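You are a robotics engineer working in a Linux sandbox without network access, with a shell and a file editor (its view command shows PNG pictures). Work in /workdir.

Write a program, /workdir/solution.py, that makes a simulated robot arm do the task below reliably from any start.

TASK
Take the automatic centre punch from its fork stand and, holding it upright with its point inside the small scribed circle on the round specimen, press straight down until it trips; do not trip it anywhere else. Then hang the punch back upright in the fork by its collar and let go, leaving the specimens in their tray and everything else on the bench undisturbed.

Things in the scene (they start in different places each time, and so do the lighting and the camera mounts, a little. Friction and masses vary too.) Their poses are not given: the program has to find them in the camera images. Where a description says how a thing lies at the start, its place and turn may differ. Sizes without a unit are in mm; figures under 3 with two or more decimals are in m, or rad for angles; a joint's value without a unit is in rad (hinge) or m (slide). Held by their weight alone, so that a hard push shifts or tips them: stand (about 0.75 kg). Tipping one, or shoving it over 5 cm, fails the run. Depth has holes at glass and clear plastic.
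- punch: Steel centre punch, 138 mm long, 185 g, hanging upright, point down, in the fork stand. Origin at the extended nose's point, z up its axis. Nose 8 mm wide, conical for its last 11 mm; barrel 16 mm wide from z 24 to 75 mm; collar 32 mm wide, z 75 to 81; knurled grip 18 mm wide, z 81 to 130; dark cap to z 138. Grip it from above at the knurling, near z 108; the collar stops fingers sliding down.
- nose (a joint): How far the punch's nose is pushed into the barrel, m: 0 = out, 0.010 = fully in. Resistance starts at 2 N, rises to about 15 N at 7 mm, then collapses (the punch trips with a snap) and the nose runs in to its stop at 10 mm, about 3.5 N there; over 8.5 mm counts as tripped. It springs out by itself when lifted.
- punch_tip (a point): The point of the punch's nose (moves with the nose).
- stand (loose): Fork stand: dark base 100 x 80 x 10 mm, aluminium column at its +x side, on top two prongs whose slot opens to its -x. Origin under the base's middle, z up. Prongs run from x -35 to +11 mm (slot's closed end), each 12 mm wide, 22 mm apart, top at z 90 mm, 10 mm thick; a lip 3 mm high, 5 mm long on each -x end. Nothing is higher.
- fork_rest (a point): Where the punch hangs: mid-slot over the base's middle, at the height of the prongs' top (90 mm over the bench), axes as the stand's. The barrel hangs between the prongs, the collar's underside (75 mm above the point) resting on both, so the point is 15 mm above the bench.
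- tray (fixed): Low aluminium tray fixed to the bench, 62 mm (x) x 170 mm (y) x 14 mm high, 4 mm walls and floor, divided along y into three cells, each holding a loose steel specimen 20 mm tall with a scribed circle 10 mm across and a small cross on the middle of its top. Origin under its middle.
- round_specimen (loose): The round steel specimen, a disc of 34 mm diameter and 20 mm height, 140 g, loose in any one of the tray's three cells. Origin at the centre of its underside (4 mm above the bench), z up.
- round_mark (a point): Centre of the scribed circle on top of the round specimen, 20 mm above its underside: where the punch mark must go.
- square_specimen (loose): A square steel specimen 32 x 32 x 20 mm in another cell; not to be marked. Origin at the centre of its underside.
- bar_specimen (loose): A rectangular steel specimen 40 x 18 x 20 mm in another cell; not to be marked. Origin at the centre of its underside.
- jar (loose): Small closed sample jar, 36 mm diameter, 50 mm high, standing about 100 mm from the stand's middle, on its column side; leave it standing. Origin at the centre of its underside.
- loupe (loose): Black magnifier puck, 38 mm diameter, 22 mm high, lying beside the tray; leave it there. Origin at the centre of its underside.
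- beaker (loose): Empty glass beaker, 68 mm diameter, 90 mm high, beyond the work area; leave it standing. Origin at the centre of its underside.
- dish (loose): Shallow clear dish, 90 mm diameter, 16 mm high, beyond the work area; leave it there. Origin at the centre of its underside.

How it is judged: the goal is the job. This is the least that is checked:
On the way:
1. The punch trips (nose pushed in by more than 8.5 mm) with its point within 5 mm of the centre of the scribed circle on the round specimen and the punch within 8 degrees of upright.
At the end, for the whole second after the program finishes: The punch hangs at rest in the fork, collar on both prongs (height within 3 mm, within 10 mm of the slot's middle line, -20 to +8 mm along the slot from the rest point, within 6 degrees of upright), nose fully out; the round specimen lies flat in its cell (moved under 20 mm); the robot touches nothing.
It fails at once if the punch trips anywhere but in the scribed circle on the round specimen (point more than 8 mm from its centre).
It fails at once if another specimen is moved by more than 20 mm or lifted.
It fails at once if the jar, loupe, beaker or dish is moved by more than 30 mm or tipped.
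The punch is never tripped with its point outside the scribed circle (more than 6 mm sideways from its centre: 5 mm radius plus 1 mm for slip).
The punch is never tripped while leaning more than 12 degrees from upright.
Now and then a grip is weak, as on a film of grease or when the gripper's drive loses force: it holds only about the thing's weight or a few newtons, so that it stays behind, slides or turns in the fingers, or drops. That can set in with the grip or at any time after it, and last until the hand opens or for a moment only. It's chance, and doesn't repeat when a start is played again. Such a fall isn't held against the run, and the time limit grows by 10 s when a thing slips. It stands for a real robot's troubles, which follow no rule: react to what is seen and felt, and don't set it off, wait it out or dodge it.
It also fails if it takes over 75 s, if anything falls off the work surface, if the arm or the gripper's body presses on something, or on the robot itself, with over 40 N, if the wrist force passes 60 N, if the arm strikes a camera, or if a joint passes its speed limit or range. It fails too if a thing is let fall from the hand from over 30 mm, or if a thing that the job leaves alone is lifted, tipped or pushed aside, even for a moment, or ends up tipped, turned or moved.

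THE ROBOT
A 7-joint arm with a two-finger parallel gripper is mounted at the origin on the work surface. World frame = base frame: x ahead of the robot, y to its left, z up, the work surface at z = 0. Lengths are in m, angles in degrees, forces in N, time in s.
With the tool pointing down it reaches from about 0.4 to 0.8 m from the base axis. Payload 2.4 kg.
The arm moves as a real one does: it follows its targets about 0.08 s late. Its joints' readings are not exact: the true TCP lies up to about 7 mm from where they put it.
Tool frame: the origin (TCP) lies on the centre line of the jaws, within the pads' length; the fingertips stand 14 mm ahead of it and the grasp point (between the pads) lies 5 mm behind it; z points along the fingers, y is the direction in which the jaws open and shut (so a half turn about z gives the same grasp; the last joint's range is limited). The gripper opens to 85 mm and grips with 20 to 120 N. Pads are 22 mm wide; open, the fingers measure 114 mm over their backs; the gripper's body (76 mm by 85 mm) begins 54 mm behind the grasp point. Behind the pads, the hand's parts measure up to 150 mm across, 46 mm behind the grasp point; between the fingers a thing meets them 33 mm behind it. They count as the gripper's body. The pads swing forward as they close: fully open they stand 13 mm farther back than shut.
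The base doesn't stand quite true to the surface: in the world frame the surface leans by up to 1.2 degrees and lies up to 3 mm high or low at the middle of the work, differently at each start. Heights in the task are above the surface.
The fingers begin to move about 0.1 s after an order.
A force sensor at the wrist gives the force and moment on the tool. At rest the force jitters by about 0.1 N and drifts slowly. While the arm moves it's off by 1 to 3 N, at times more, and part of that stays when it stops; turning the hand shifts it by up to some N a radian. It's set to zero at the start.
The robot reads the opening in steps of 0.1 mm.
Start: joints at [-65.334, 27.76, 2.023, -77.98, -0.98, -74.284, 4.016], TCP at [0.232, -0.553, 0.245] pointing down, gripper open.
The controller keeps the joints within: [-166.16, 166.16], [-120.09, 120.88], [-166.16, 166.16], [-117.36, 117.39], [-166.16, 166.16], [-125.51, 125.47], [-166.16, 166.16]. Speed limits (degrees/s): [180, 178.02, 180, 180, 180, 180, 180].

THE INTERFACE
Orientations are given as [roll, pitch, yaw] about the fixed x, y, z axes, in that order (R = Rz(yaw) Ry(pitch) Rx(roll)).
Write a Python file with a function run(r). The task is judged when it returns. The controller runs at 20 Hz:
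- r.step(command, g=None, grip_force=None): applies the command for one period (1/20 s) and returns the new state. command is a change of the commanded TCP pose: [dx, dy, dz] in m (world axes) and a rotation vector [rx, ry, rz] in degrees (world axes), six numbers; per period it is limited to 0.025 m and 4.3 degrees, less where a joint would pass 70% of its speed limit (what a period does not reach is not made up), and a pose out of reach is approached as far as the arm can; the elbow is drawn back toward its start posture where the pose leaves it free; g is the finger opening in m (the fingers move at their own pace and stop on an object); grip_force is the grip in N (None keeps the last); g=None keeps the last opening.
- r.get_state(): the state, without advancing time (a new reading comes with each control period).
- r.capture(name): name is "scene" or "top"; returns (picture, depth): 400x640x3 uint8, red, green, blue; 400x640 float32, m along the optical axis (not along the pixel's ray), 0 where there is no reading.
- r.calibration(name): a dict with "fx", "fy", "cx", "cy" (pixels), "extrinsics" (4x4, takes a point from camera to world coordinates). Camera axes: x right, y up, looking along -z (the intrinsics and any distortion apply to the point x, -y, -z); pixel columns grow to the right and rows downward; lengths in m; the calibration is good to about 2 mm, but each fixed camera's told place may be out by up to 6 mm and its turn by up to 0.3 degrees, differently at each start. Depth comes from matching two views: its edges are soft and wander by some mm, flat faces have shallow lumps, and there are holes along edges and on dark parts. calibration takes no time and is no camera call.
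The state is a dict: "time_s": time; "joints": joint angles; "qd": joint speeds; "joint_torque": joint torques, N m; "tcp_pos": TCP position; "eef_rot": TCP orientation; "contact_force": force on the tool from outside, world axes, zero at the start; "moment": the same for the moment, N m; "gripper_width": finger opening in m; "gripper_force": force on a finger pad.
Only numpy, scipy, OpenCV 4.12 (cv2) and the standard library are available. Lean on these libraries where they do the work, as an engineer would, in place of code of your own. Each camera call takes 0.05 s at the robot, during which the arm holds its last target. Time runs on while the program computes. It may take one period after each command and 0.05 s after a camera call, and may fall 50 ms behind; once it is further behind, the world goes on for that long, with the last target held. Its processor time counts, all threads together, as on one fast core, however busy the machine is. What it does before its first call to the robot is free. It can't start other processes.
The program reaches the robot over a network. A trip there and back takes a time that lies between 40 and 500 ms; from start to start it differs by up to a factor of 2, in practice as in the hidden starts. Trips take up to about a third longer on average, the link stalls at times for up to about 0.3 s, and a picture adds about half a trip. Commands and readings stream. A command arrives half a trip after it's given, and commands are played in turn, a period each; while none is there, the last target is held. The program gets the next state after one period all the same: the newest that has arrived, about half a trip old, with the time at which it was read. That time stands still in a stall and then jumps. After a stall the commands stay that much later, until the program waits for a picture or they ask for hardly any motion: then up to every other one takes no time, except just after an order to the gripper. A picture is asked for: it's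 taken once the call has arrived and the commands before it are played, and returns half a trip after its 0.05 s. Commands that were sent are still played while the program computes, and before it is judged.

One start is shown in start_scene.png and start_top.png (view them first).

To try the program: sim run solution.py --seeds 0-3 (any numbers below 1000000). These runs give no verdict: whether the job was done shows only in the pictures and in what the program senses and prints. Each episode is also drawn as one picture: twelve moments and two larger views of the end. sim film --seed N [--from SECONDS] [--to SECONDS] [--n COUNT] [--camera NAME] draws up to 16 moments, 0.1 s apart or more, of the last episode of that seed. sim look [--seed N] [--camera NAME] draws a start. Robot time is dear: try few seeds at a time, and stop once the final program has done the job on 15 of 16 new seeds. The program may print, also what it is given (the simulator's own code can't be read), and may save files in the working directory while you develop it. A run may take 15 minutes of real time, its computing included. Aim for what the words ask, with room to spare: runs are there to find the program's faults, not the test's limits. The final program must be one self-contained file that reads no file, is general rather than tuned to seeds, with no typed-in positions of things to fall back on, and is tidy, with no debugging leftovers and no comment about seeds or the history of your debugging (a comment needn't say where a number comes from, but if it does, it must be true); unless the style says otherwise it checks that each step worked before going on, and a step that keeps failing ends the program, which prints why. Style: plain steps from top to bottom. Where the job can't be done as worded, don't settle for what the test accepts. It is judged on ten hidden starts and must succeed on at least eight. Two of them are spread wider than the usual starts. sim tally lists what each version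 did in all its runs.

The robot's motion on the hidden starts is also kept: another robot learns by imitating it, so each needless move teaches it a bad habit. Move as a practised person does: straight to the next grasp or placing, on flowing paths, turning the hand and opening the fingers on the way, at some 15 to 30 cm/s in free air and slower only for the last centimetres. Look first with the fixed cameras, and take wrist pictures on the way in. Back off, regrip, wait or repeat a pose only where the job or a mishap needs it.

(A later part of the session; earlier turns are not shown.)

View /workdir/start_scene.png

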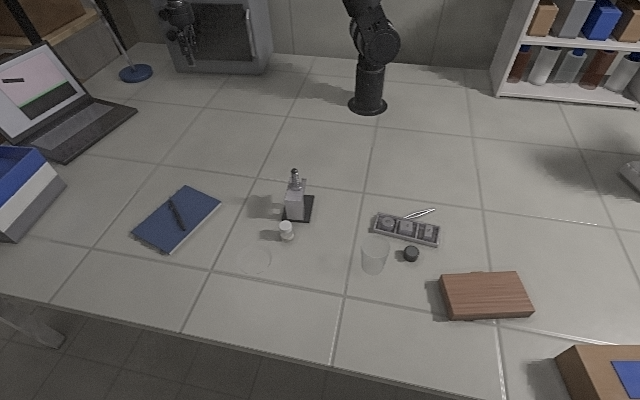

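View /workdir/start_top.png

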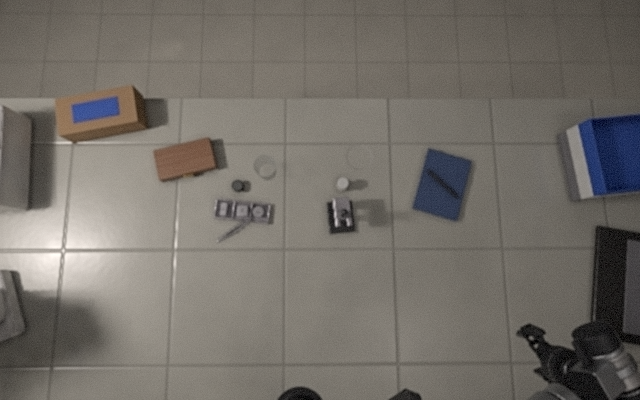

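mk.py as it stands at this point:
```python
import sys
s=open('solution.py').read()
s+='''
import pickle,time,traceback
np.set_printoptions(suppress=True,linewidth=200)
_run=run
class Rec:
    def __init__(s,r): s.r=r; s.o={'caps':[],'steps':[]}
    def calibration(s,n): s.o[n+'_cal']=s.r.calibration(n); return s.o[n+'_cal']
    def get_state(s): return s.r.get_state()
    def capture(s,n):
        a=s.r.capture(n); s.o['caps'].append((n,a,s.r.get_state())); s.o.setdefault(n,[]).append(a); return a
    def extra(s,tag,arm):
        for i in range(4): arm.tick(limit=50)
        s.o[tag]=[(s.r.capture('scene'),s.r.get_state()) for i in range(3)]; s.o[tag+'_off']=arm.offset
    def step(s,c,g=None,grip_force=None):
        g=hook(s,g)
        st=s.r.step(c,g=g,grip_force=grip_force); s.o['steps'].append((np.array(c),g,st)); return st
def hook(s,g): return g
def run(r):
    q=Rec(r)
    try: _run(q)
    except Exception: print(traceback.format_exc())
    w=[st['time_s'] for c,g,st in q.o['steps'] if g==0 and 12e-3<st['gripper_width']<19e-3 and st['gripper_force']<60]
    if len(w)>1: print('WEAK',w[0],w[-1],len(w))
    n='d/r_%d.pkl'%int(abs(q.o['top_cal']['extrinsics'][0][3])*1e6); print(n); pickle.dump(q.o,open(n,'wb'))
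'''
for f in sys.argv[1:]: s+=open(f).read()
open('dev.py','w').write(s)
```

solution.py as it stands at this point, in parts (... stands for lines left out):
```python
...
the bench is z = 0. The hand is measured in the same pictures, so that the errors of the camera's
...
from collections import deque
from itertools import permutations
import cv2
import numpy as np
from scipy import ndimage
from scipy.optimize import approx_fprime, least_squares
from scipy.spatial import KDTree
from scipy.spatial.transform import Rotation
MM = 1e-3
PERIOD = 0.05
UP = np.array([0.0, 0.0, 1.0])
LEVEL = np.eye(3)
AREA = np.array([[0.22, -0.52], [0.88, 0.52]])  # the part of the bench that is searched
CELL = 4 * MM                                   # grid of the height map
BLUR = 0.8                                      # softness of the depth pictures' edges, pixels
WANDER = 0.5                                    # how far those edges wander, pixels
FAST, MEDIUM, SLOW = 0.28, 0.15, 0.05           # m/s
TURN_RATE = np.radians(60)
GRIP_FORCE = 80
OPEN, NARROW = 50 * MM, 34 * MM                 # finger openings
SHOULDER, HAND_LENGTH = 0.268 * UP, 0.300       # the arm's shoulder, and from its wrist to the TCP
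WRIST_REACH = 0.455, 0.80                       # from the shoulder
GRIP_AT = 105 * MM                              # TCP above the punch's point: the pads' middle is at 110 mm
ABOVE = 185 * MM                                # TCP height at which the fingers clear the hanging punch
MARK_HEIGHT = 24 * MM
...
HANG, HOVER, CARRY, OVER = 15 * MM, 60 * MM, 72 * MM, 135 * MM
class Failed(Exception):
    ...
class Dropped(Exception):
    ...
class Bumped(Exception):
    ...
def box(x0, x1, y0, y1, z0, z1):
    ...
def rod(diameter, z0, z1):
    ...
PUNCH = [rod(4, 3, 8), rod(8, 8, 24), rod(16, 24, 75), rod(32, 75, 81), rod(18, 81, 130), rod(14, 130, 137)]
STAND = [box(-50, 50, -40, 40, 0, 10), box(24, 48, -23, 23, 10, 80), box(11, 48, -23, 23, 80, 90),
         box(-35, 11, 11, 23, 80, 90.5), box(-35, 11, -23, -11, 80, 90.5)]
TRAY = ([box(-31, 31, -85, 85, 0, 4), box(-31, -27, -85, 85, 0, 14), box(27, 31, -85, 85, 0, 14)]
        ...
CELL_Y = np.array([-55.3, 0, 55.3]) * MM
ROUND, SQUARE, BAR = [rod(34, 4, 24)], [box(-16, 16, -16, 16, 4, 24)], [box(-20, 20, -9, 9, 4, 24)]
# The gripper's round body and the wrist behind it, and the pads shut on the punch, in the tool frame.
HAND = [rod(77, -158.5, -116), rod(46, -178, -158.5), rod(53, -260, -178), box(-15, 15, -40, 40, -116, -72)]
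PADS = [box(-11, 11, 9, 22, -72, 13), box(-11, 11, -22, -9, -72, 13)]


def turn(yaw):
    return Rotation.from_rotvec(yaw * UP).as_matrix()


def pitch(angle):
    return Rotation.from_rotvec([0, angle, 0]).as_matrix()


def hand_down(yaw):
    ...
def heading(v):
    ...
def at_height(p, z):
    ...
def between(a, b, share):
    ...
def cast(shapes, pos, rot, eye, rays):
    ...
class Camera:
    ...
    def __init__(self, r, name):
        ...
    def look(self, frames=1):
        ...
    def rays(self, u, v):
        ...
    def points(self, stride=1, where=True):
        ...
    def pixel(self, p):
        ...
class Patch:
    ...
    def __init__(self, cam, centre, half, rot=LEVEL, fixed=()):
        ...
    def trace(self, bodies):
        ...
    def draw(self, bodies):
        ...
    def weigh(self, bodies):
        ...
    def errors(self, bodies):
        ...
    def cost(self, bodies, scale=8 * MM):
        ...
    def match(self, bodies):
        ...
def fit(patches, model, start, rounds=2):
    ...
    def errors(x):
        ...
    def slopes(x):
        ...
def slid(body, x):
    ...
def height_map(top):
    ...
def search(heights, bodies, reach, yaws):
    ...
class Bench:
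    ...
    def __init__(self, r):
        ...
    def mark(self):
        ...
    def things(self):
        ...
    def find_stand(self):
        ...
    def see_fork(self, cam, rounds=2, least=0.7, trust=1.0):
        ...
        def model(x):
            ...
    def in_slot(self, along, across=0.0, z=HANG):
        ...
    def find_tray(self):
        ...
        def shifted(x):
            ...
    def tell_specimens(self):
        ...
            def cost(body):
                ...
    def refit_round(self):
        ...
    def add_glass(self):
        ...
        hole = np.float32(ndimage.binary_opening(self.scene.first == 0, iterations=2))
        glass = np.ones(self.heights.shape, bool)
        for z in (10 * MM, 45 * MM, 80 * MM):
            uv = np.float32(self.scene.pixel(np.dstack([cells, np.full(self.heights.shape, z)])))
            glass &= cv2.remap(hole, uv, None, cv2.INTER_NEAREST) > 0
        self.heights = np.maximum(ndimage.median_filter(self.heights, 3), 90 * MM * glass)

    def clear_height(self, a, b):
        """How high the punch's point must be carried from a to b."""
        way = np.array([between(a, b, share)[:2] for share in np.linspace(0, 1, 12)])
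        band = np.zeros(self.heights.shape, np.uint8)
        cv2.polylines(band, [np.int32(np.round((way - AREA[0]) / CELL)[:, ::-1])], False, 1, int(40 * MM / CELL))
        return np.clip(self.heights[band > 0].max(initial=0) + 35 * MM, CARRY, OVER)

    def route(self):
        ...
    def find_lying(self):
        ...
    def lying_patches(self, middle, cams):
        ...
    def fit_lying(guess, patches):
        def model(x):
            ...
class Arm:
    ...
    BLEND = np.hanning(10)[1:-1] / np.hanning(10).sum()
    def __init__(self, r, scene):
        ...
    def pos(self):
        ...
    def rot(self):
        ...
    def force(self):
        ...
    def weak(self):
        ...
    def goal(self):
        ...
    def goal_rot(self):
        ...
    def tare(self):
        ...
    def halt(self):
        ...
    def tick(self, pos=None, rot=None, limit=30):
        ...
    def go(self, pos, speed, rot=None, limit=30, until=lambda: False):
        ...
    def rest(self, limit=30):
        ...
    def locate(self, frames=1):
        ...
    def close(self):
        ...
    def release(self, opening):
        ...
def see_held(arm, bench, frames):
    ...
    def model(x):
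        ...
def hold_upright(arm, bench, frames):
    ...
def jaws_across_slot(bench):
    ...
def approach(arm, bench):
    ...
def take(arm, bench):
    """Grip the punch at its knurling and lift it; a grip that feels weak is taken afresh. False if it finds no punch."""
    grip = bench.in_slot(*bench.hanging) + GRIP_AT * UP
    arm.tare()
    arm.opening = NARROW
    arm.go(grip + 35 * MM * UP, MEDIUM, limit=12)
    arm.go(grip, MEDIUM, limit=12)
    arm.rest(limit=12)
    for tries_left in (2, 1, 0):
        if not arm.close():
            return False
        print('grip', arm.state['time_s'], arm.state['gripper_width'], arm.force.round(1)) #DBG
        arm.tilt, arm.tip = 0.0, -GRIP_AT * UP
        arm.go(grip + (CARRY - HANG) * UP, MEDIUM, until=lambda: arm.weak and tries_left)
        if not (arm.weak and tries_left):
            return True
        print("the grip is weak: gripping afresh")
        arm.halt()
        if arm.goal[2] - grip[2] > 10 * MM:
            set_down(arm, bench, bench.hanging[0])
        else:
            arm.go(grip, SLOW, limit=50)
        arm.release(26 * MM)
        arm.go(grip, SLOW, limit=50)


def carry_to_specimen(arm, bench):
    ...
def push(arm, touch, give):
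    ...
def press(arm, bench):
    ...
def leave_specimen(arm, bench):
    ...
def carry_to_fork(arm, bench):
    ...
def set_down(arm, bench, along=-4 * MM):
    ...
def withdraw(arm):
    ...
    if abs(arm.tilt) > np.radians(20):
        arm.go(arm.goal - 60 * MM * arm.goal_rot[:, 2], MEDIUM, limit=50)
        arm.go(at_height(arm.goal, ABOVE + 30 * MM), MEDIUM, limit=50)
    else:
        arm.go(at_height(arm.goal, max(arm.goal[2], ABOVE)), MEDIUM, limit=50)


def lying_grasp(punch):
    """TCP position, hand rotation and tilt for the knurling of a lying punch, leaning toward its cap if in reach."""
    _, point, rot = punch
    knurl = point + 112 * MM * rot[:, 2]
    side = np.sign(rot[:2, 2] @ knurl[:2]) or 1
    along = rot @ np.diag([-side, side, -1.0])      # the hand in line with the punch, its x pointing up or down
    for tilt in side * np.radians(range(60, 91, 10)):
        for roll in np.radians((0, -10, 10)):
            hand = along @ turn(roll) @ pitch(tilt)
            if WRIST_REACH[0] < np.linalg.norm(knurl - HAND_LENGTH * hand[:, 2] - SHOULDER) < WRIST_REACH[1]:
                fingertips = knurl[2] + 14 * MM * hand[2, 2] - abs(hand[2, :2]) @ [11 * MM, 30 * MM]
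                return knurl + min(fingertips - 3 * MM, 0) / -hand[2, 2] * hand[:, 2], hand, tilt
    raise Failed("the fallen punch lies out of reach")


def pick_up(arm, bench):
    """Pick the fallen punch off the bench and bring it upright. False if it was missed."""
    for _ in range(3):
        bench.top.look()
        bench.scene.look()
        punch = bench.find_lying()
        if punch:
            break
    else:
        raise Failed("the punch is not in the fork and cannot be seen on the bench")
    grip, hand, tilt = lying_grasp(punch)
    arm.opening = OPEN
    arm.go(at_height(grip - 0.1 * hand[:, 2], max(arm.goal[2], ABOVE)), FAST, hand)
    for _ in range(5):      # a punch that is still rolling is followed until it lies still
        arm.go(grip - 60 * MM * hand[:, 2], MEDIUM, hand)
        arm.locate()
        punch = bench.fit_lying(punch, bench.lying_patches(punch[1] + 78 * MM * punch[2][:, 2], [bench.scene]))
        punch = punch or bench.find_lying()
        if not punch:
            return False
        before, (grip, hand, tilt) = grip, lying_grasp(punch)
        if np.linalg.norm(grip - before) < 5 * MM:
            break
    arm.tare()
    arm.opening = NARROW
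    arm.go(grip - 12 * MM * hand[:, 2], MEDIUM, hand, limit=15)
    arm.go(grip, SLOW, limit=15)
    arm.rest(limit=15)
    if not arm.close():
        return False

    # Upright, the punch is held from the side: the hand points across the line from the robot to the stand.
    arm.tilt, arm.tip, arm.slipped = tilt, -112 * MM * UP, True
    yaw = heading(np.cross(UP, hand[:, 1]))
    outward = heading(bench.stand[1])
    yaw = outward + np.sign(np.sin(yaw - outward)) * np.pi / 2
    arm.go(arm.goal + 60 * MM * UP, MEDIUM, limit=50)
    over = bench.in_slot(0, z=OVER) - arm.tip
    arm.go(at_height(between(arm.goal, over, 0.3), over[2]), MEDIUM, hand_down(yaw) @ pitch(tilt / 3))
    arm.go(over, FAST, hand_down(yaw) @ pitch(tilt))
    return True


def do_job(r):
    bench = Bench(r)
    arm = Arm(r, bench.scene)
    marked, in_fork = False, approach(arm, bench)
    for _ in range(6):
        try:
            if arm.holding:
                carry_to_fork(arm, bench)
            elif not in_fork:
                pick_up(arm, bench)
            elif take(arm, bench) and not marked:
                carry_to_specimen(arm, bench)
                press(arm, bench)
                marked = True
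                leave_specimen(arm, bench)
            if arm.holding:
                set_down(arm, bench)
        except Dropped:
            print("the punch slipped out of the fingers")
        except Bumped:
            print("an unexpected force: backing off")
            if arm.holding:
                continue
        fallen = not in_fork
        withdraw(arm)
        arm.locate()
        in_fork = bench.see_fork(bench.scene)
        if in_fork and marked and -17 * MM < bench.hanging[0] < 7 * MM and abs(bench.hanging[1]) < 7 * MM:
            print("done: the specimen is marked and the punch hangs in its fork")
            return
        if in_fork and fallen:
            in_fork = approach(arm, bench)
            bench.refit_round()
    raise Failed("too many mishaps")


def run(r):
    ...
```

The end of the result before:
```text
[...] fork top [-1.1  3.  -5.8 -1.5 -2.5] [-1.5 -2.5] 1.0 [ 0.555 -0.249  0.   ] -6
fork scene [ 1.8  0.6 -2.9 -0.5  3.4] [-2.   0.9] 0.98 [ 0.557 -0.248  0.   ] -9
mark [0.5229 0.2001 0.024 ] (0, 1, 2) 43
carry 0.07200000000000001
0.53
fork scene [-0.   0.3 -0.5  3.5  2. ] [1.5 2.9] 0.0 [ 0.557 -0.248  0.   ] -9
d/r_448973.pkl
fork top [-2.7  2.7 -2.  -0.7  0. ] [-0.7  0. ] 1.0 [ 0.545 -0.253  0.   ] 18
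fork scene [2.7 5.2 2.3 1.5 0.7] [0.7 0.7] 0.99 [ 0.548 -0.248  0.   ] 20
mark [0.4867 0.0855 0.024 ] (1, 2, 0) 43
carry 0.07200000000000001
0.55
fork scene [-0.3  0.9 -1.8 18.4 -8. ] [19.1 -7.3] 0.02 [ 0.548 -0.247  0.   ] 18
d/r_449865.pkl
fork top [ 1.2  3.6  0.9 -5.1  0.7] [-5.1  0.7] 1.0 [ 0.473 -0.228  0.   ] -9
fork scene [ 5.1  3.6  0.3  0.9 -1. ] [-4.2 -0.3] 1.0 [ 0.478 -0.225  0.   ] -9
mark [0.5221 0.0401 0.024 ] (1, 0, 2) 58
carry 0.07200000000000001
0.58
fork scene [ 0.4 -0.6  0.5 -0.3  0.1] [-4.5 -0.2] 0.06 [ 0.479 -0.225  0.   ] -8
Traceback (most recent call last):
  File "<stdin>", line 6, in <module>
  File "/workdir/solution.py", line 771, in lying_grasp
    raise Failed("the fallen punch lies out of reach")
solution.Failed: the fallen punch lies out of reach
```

```bash
cd /workdir; python3 - <<'E'
s=open('solution.py').read()
s=s.replace("np.diag([-side, side, -1.0])","np.diag([side, -side, -1.0])")
s=s.replace("arm.go(grip + 35 * MM * UP, MEDIUM, limit=12)","arm.go(grip + 35 * MM * UP, MEDIUM, jaws_across_slot(bench), limit=12)")
s=s.replace('''    def clear_height(''','''    def is_clear(self, points, radius):
        """Whether balls about the points are above everything that stood on the bench at the start."""
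        tops = ndimage.maximum_filter(self.heights, 2 * int(radius / CELL) + 1)
        below = ndimage.map_coordinates(tops, ((points[:, :2] - AREA[0]) / CELL).T, order=0)
        return (points[:, 2] - radius > below).all()

    def clear_height(''')
s=s.replace("def lying_grasp(punch)","def lying_grasp(bench, punch)").replace("lying_grasp(punch)","lying_grasp(bench, punch)")
s=s.replace('''            if WRIST_REACH[0] < np.linalg.norm(knurl - HAND_LENGTH * hand[:, 2] - SHOULDER) < WRIST_REACH[1]:
''','''            reach = np.linalg.norm(knurl - HAND_LENGTH * hand[:, 2] - SHOULDER)
            if WRIST_REACH[0] < reach < WRIST_REACH[1] and bench.is_clear(knurl + HAND_BALLS @ hand.T, 18 * MM):
''').replace("lies out of reach\")","lies where the hand cannot get at it\")")
s=s.replace('''

def turn(yaw)''','''
HAND_BALLS = MM * np.array([[0, 35, -45], [0, -35, -45], [0, 55, -90], [0, -55, -90], [20, 0, -130], [-20, 0, -130]])


def turn(yaw)''').replace("13)]\n\nHAND_BALLS","13)]\nHAND_BALLS")
s=s.replace("                marked = True\n","                marked = True\n                getattr(r,'extra',lambda *a:0)('press',arm) #DBG\n")
open('solution.py','w').write(s)
E
wc solution.py; mkdir -p old; mv d/r_* old/; python3 mk.py; sim run dev.py --seeds 11-18
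```

```text
  868  5143 39927 solution.py
seed 11: ran (18.35 s, 0.64 s of it while the program computed)
  peaks (forces smoothed over 0.04 s; joint_speed as a share of its limit): {'wrist_N': 16.01, 'joint_speed': 0.23}
  printed:
    fork top [ 0.3 -0.5 -0.8 -3.  -0.4] [-3.  -0.4] 1.0 [ 0.472 -0.084  0.   ] -21
    fork scene [ 1.8 -1.1 -0.7  0.6  1.1] [-2.3  0.6] 0.99 [ 0.474 -0.086  0.   ] -21
    mark [0.4161 0.0802 0.024 ] (2, 1, 0) 36
    hand 4.8 [-4.6 -5.7  0.4] 0.98 lag [ 0.9  0.8 -0.3] [ -16.   14.   12. -107.   -4.  -59.   20.]
    fork scene [ 0.1 -0.1  0.2  0.3 -0.8] [-2.1 -0.1] 0.99 [ 0.474 -0.086  0.   ] -21
    grip 6.2167 0.016224 [ 0.  -0.4  0.3]
    carry 0.07200000000000001
    hand 8.9 [ 0.2 -1.   0.7] 0.97 lag [ 0.1  0.9 -0.7] [  13.   12.    4. -114.   -2.  -54.   39.]
    held [ 3.  -1.8 -0.9 -2.1] 0.99 False
       used [ 2.6 -1.6  0. ]
    trip 10.5 11.2 [0, 0, 0, 1, 1, -1, -1, 0, -1, -1, 0, 3, 5, 6, 8, 9, 11, 13, 14, 15, 16, 15, 12, 9, 5, 11]
    xy [ 0.4  0.1 -9.2]
    carry 0.07200000000000001
    hand 13.5 [-0.5 -0.2 -0.9] 0.97 lag [ 0.3  0.2 -0.6] [   7.   13.  -11. -111.    2.  -56.   17.]
    held [ 0.7  0.4  2.1 -0.6] 0.99 False
       used [0.6 0.1 0.6]
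    down 15.2083 [0.3 0.1 0.1] [0.7 0.9 3.2]
    hand 16.9 [ 0.  -0.1  0.6] 0.96 lag [ 0.1  0.4 -0.9] [   2.   18.   -8. -102.    3.  -59.   14.]
    fork scene [ 0.8 -0.3  0.3 -1.   0.3] [-5.   0.3] 1.0 [ 0.475 -0.086  0.   ] -21
    done: the specimen is marked and the punch hangs in its fork
    d/r_392722.pkl
seed 12: ran (20.52 s, 0.72 s of it while the program computed)
  peaks (forces smoothed over 0.04 s; joint_speed as a share of its limit): {'wrist_N': 13.95, 'joint_speed': 0.2}
  printed:
    fork top [-2.3 -2.9  7.2  3.6  1.3] [3.6 1.3] 1.0 [0.55  0.245 0.   ] -23
    fork scene [ 0.8 -1.4  1.2 -3.9 -1.7] [-0.3 -0.4] 1.0 [0.55  0.244 0.   ] -22
    mark [ 0.6198 -0.1058  0.024 ] (1, 0, 2) 86
    hand 5.6 [-0.6 -0.8 -6. ] 0.98 lag [-0.2  0.9 -0.7] [ 15.  28.  18. -88. -11. -65.  57.]
    fork scene [-0.3 -0.3  0.4 -0.5  0.7] [-0.8  0.3] 0.99 [0.55  0.243 0.   ] -21
    grip 6.9 0.016224 [ 0.1  0.5 -1.2]
    carry 0.07200000000000001
    hand 10.3 [-3.2 -2.3  1.6] 0.97 lag [ 0.1 -0.4 -0.8] [ -6.  34.   1. -80.  -1. -65.  16.]
    held [ 0.3 -1.3 -1.8 -1.6] 0.98 False
       used [-0.1 -1.3 -4.1]
    trip 11.8583 11.2 [1, 2, 1, 1, 0, -1, -1, 1, 6, 8, 9, 10, 11, 13, 14, 15, 16, 16, 16, 15, 13, 12, 9, 5, 10]
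    xy [ 0.6 -0.4 -5.8]
    carry 0.07200000000000001
    hand 15.5 [ 3.2  3.1 -1.5] 0.98 lag [ 1.   0.  -0.7] [ 30.  26.   4. -92.  -3. -61.  57.]
    held [-0.9  0.1  3.4 -1.7] 1.0 False
       used [-1.1  0.   3. ]
    down 17.5833 [-0. -0. -2.] [0.6 0.6 4.5]
    hand 19.1 [ 0.2 -1.5  0.6] 0.98 lag [-0.1  0.1 -1.2] [ 27.  30.   2. -84.  -2. -65.  51.]
    fork scene [-0.9 -0.2 -0.4  2.2 -0.9] [-1.8 -0.9] 0.99 [0.549 0.243 0.   ] -22
    done: the specimen is marked and the punch hangs in its fork
    d/r_398931.pkl
seed 13: ran (20.99 s, 0.84 s of it while the program computed)
  peaks (forces smoothed over 0.04 s; joint_speed as a share of its limit): {'wrist_N': 13.73, 'joint_speed': 0.19}
  printed:
    fork top [-1.3 -1.4  0.5 -0.5 -0.3] [-0.5 -0.3] 0.98 [0.631 0.239 0.   ] -30
    fork scene [-8.6 -1.8  1.3  2.1 -0.4] [ 1.6 -0.7] 0.99 [0.622 0.237 0.   ] -28
    mark [ 0.5745 -0.087   0.024 ] (2, 1, 0) 69
    hand 5.9 [-3.6 -1.4  0.9] 0.98 lag [-0.2  1.3 -1. ] [ 13.  37.  18. -72. -11. -73.  59.]
    fork scene [ 0.6 -0.3  0.  -0.9 -0.2] [ 0.7 -0.9] 1.0 [0.623 0.236 0.   ] -28
    grip 7.4167 0.016224 [ 0.2 -0.1  0. ]
    carry 0.07200000000000001
    hand 10.8 [-2.5 -0.9  0.1] 0.97 lag [-0.   0.2 -1.2] [ -5.  30.   0. -86.  -0. -64.  23.]
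    held [-1.8 -1.   0.4 -1.2] 0.95 False
       used [-1.8 -1.4 -0.5]
    trip 12.8417 11.2 [0, 1, 1, 1, 1, 0, -1, -1, 0, 0, 2, 3, 5, 6, 8, 9, 11, 13, 14, 15, 16, 16, 16, 15, 14, 13, 12, 10, 7, 9, 10, 10, 11, 11]
    xy [ 0.9 -0.7 -9.2]
    carry 0.07200000000000001
    hand 16.5 [ 3.4  0.3 -0.4] 0.99 lag [ 0.7  0.  -0.6] [ 24.  34.   6. -77.  -3. -69.  58.]
    held [-1.8 -0.7  0.5 -2.6] 1.0 False
       used [-1.9 -0.5 -0.7]
    down 17.925 [ 0.3 -0.5  1.8] [0.8 1.  4.8]
    hand 19.5 [-0.5 -0.   0.9] 0.98 lag [-0.1  0.2 -1.5] [ 20.  39.   6. -69.  -3. -73.  54.]
    fork scene [ 0.   0.2 -0.1  1.8 -0.8] [-2.2 -0.8] 1.0 [0.622 0.237 0.   ] -28
    done: the specimen is marked and the punch hangs in its fork
    d/r_443959.pkl
seed 14: ran (19.52 s, 0.6 s of it while the program computed)
  peaks (forces smoothed over 0.04 s; joint_speed as a share of its limit): {'wrist_N': 14.52, 'joint_speed': 0.18}
  printed:
    fork top [-1.  -4.4  2.3 -3.6 -0.3] [-3.6 -0.3] 1.0 [0.643 0.152 0.   ] 12
    fork scene [ 1.  -0.  -0.8  1.7  0.8] [-1.9  0.5] 0.99 [0.644 0.152 0.   ] 12
    mark [ 0.4616 -0.2177  0.024 ] (2, 0, 1) 17
    hand 5.3 [-1.9 -0.7  1.4] 0.98 lag [-0.   1.  -0.7] [  5.  35.  19. -76. -12. -71.  13.]
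    fork scene [ 0.3  0.  -0.2 -0.4  0.3] [-2.2  0.8] 1.0 [0.644 0.152 0.   ] 11
    grip 6.6667 0.016224 [ 0.3  0.2 -1.2]
    carry 0.07200000000000001
    hand 9.9 [-2.2 -0.2 -0.6] 0.97 lag [ 0.  -0.  -0.9] [-18.  22.  -4. -99.   2. -58. -34.]
    held [1.8 0.2 1.4 0.3] 1.0 False
       used [1.7 0.2 0.3]
    trip 11.725 11.5 [1, 1, 0, 1, 0, 0, 0, 0, 0, 3, 4, 6, 7, 9, 10, 12, 13, 15, 16, 16, 15, 13, 11, 8, 9, 10, 10, 11, 12, 12, 13]
    xy [ 0.7 -0.6 -9.3]
    carry 0.07200000000000001
    hand 15.2 [2.3 1.1 0.9] 0.98 lag [ 0.7 -0.1 -0.2] [ 14.  30.   5. -85.  -3. -65.   8.]
    held [ 1.2  0.1  2.  -1.6] 1.0 False
       used [1.  0.3 0.2]
    down 16.6 [ 0.4 -0.5  1.1] [0.6 0.5 3.8]
    hand 18.1 [-0.1 -1.6  0.9] 0.97 lag [ 0.  -0.3 -1.2] [ 14.  37.   5. -73.  -3. -70.   7.]
    fork scene [-0.1 -0.3  0.2  0.3 -0.7] [-3.7 -0.7] 0.98 [0.644 0.151 0.   ] 12
    done: the specimen is marked and the punch hangs in its fork
    d/r_415223.pkl
seed 15: ran (18.47 s, 0.49 s of it while the program computed)
  peaks (forces smoothed over 0.04 s; joint_speed as a share of its limit): {'wrist_N': 19.3, 'joint_speed': 0.2}
  printed:
    fork top [ 1.   0.1  2.1 -0.1  0.2] [-0.1  0.2] 1.0 [ 0.421 -0.156  0.   ] -8
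    fork scene [-2.7  2.3 -0.1  1.3  0.9] [1.2 1.1] 0.96 [ 0.418 -0.154  0.   ] -8
    mark [0.5629 0.1807 0.024 ] (1, 0, 2) 52
    hand 3.8 [-4.5 -1.1 -3. ] 0.98 lag [1.2 1.  0.1] [ -27.   12.   11. -111.   -1.  -58.   -7.]
    fork scene [ 0.3  0.7 -0.1 -1.3 -1.2] [-0.1 -0.1] 0.99 [ 0.419 -0.153  0.   ] -8
    grip 5.0833 0.016224 [0.1 0.1 1.8]
    hand 8.8 [ 2.8 -2.4  1.8] 0.98 lag [ 0.1  0.7 -0.1] [ 14.  29.   9. -87.  -4. -63.  32.]
    held [ 1.5 -0.1  1.9 -2.6] 0.99 False
       used [ 1.3 -0.  -0.2]
    trip 10.5167 11.5 [1, 1, 1, 0, 0, -1, -1, 0, 0, 0, 2, 4, 6, 7, 9, 10, 12, 14, 15, 16, 16, 15, 14, 12, 9, 8, 12, 12]
    xy [  0.6  -0.2 -10.4]
    hand 14.2 [-3.7  0.4 -0.9] 0.99 lag [ 0.4  0.9 -0.9] [  -7.   12.  -11. -102.    4.  -66.  -11.]
    held [ 1.1 -1.  -0.2 -3.2] 0.99 False
       used [ 0.1 -1.2 -0.2]
    down 15.6333 [-0.2 -0.4  1.6] [ 1.7  1.5 15.5]
    hand 17.1 [ 0.1  1.  -0.4] 0.98 lag [-0.1  0.4 -0.5] [  -8.   15.  -10. -107.    4.  -58.  -12.]
    fork scene [-0.6 -0.1 -0.2  0.4 -0.7] [-3.6 -0.7] 0.98 [ 0.418 -0.153  0.   ] -8
    done: the specimen is marked and the punch hangs in its fork
    d/r_398366.pkl
seed 16: ran (18.11 s, 0.64 s of it while the program computed)
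  peaks (forces smoothed over 0.04 s; joint_speed as a share of its limit): {'wrist_N': 13.68, 'joint_speed': 0.23}
  printed:
    fork top [ 0.3 -0.5 -0.8 -0.9 -0.5] [-0.9 -0.5] 1.0 [0.504 0.064 0.   ] 19
    fork scene [ 3.3 11.8  0.3 -0.5 -0.1] [-1.4 -0.6] 0.99 [0.508 0.075 0.   ] 19
    mark [ 0.6016 -0.174   0.024 ] (0, 2, 1) 82
    hand 4.7 [ 0.2  1.7 -4.6] 0.98 lag [-0.2  1.3 -1.3] [  -2.   18.   18. -102.   -7.  -61.   -1.]
    fork scene [ 0.1  0.1 -0.1  0.5 -0.7] [-0.9 -1.3] 0.98 [0.508 0.075 0.   ] 19
    grip 6.05 0.016224 [-0.   0.3  2. ]
    carry 0.07200000000000001
    hand 8.9 [-2.5 -1.9 -0.8] 0.98 lag [ 0.1 -0.2 -1.1] [-14.  34.   2. -79.  -2. -67. -31.]
    held [ 0.2  0.3  2.5 -0.2] 1.0 False
       used [0.2 0.2 0.8]
    trip 10.8167 11.4 [0, 1, 1, 1, 0, 0, 0, -1, 0, 0, 0, 2, 4, 5, 6, 8, 10, 12, 13, 14, 15, 15, 15, 15, 14, 13, 11, 8, 8, 11, 11, 11, 11, 12]
    xy [  0.8  -0.3 -10.9]
    carry 0.07200000000000001
    hand 13.8 [2.7 1.1 1.8] 0.98 lag [ 0.   0.2 -1.6] [  11.   14.    1. -107.   -0.  -59.   -8.]
    held [ 0.9 -0.8  1.6 -0.5] 0.99 False
       used [ 0.9 -0.5  1. ]
    down 15.2333 [ 0.5 -0.3  1.2] [0.9 1.  6.1]
    hand 16.7 [ 0.2 -0.2  0.4] 0.98 lag [-0.1  0.4 -1.4] [ 13.  20.  -1. -98.   0. -62.  -7.]
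    fork scene [ 0.  -0.5  0.7  0.3 -2.4] [-3.7 -2.4] 1.0 [0.508 0.075 0.   ] 20
    done: the specimen is marked and the punch hangs in its fork
    d/r_410013.pkl
seed 17: ran (30.92 s, 0.58 s of it while the program computed)
  peaks (forces smoothed over 0.04 s; joint_speed as a share of its limit): {'wrist_N': 43.85, 'joint_speed': 0.22}
  printed:
    fork top [-0.8  0.7 -4.2 -3.  -1.2] [-3.  -1.2] 1.0 [ 0.451 -0.159  0.   ] 6
    fork scene [10.9 -5.4  2.6 -0.9  1.7] [-3.9  0.6] 1.0 [ 0.462 -0.165  0.   ] 8
    mark [0.6165 0.1375 0.024 ] (1, 0, 2) 69
    hand 4.4 [ 2.  -2.1 -0.6] 0.98 lag [ 0.8  1.  -0.7] [ -28.   15.   13. -105.   -3.  -60.  -22.]
    fork scene [-0.6  0.7 -1.8  1.  -1.5] [-2.9 -1. ] 1.0 [ 0.461 -0.164  0.   ] 7
    grip 5.7917 0.016224 [-0.6 -0.   1.7]
    the grip is weak: gripping afresh
    hand 7.4 [-0.7 -0.   2.5] 0.97 lag [-0.1  0.4 -1. ] [ -20.   20.    4. -106.   -0.  -53.  -24.]
    held [-0.9  1.2 22.5  0.8] 0.97 True
       used [ 0.2  1.1 20.3]
    down 9.1417 [ 0.1 -0.3 -4.2] [0.6 1.  0.4]
    grip 10.3417 0.016224 [-4.8  4.7 36.6]
    an unexpected force: backing off
    hand 12.0 [ 0.1 -0.5 -1.3] 0.98 lag [ 0.1 -0.1 -0.9] [-15.  15.  -2. -97.   2. -67. -25.]
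    held [-1.   1.1  1.9  1.6] 0.99 False
       used [-1.   1.   0.5]
    down 13.425 [-0.2 -0.5  3.6] [ 2.3  1.9 21.9]
    hand 15.1 [-0.1  0.7 -0.3] 0.98 lag [-0.1  0.3 -1.2] [ -14.   18.   -4. -102.    2.  -60.  -26.]
    fork scene [ 0.  -0.2 -1.   0.7 -1.7] [-3.3 -1.7] 0.99 [ 0.462 -0.165  0.   ] 7
    grip 16.4833 0.016224 [-0.1  0.  -1. ]
    carry 0.07200000000000001
    hand 20.0 [ 1.1 -2.1  1.4] 0.96 lag [-0.1  0.6 -1.2] [ 11.  34.   6. -80.  -3. -66.  11.]
    held [ 1.6  0.7  0.2 -0.7] 1.0 False
       used [ 1.4  0.4 -0. ]
    trip 22.1083 11.5 [0, 1, 1, 1, 1, 0, 0, -1, 0, 0, 0, 0, 3, 4, 6, 7, 9, 10, 12, 13, 15, 16, 16, 16, 15, 14, 13, 12, 8, 9, 11, 11, 12, 12, 13]
    xy [  1.   -0.5 -10. ]
    carry 0.07200000000000001
    hand 26.1 [-0.6  2.9 -2. ] 0.98 lag [ 0.6  0.3 -1.2] [  -9.   14.  -12. -109.    5.  -57.  -30.]
    held [ 1.1  1.7  0.3 -0.8] 0.98 False
       used [1.1 1.2 0.1]
    down 27.8083 [ 0.4 -0.2  0. ] [0.9 0.9 3.9]
    hand 29.4 [-0.8 -1.1  0.3] 0.99 lag [-0.1  0.5 -1.2] [ -11.   19.   -7. -101.    4.  -60.  -26.]
    fork scene [-0.5 -1.1  1.5 -0.4 -1.1] [-4.4 -1.1] 0.97 [ 0.461 -0.166  0.   ] 8
    done: the specimen is marked and the punch hangs in its fork
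    WEAK 5.6917 10.2417 45
    d/r_427973.pkl
seed 18: ran (21.13 s, 0.75 s of it while the program computed)
  peaks (forces smoothed over 0.04 s; joint_speed as a share of its limit): {'wrist_N': 16.11, 'joint_speed': 0.2}
  printed:
    fork top [-1.7 -2.6 -4.5 -3.4  1. ] [-3.4  1. ] 1.0 [0.578 0.169 0.   ] 5
    fork scene [-3.   3.7 -1.6 -0.9 -2.3] [-4.3 -1.3] 1.0 [0.575 0.173 0.   ] 4
    mark [ 0.5403 -0.23    0.024 ] (1, 0, 2) 61
    hand 5.9 [-0.6  0.3 -4.9] 0.97 lag [-0.1  0.9 -0.2] [  7.  27.  18. -90.  -9. -64.  23.]
    fork scene [ 0.3 -0.   0.2  0.2  0.5] [-4.1 -0.8] 1.0 [0.576 0.173 0.   ] 4
    grip 7.3 0.016224 [ 0.4 -0.1 -0.8]
    carry 0.07200000000000001
    hand 10.8 [-5.2 -1.3 -0.2] 0.97 lag [ 0.  -0.3 -0.2] [-19.  30.  -1. -87.   2. -62. -25.]
    held [ 0.6 -0.1  1.3 -0.5] 0.99 False
       used [ 0.3 -0.   0.3]
    trip 12.7 11.2 [0, 0, 1, 1, 1, 0, 0, 0, 0, 0, 1, 3, 4, 5, 6, 8, 10, 11, 13, 14, 15, 16, 15, 14, 12, 7, 8, 11, 11, 11, 11, 11, 13]
    xy [  0.9  -0.2 -10.4]
    carry 0.07200000000000001
    hand 16.6 [4.7 2.9 0.5] 0.98 lag [ 0.3  0.3 -0.3] [ 19.  23.   4. -96.  -2. -60.  19.]
    held [ 1.7  0.6 -0.8 -0.8] 1.0 False
       used [ 1.7  0.4 -0. ]
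    down 18.025 [ 0.3 -0.4  0.7] [0.7 1.4 5.1]
    hand 19.6 [ 0.5 -2.7  0.5] 0.98 lag [ 0.   0.  -0.6] [ 19.  29.   2. -86.  -1. -65.  17.]
    fork scene [ 0.7 -0.6  0.6  0.  -2.5] [-4.  -2.5] 1.0 [0.576 0.173 0.   ] 5
    done: the specimen is marked and the punch hangs in its fork
    d/r_395577.pkl
seed 11 drawn, picture: /workdir/pics/film_31_11.png
seed 12 drawn, picture: /workdir/pics/film_31_12.png
seed 13 drawn, picture: /workdir/pics/film_31_13.png
seed 14 drawn, picture: /workdir/pics/film_31_14.png
seed 15 drawn, picture: /workdir/pics/film_31_15.png
seed 16 drawn, picture: /workdir/pics/film_31_16.png
seed 17 drawn, picture: /workdir/pics/film_31_17.png
seed 18 drawn, picture: /workdir/pics/film_31_18.png
8 run
```

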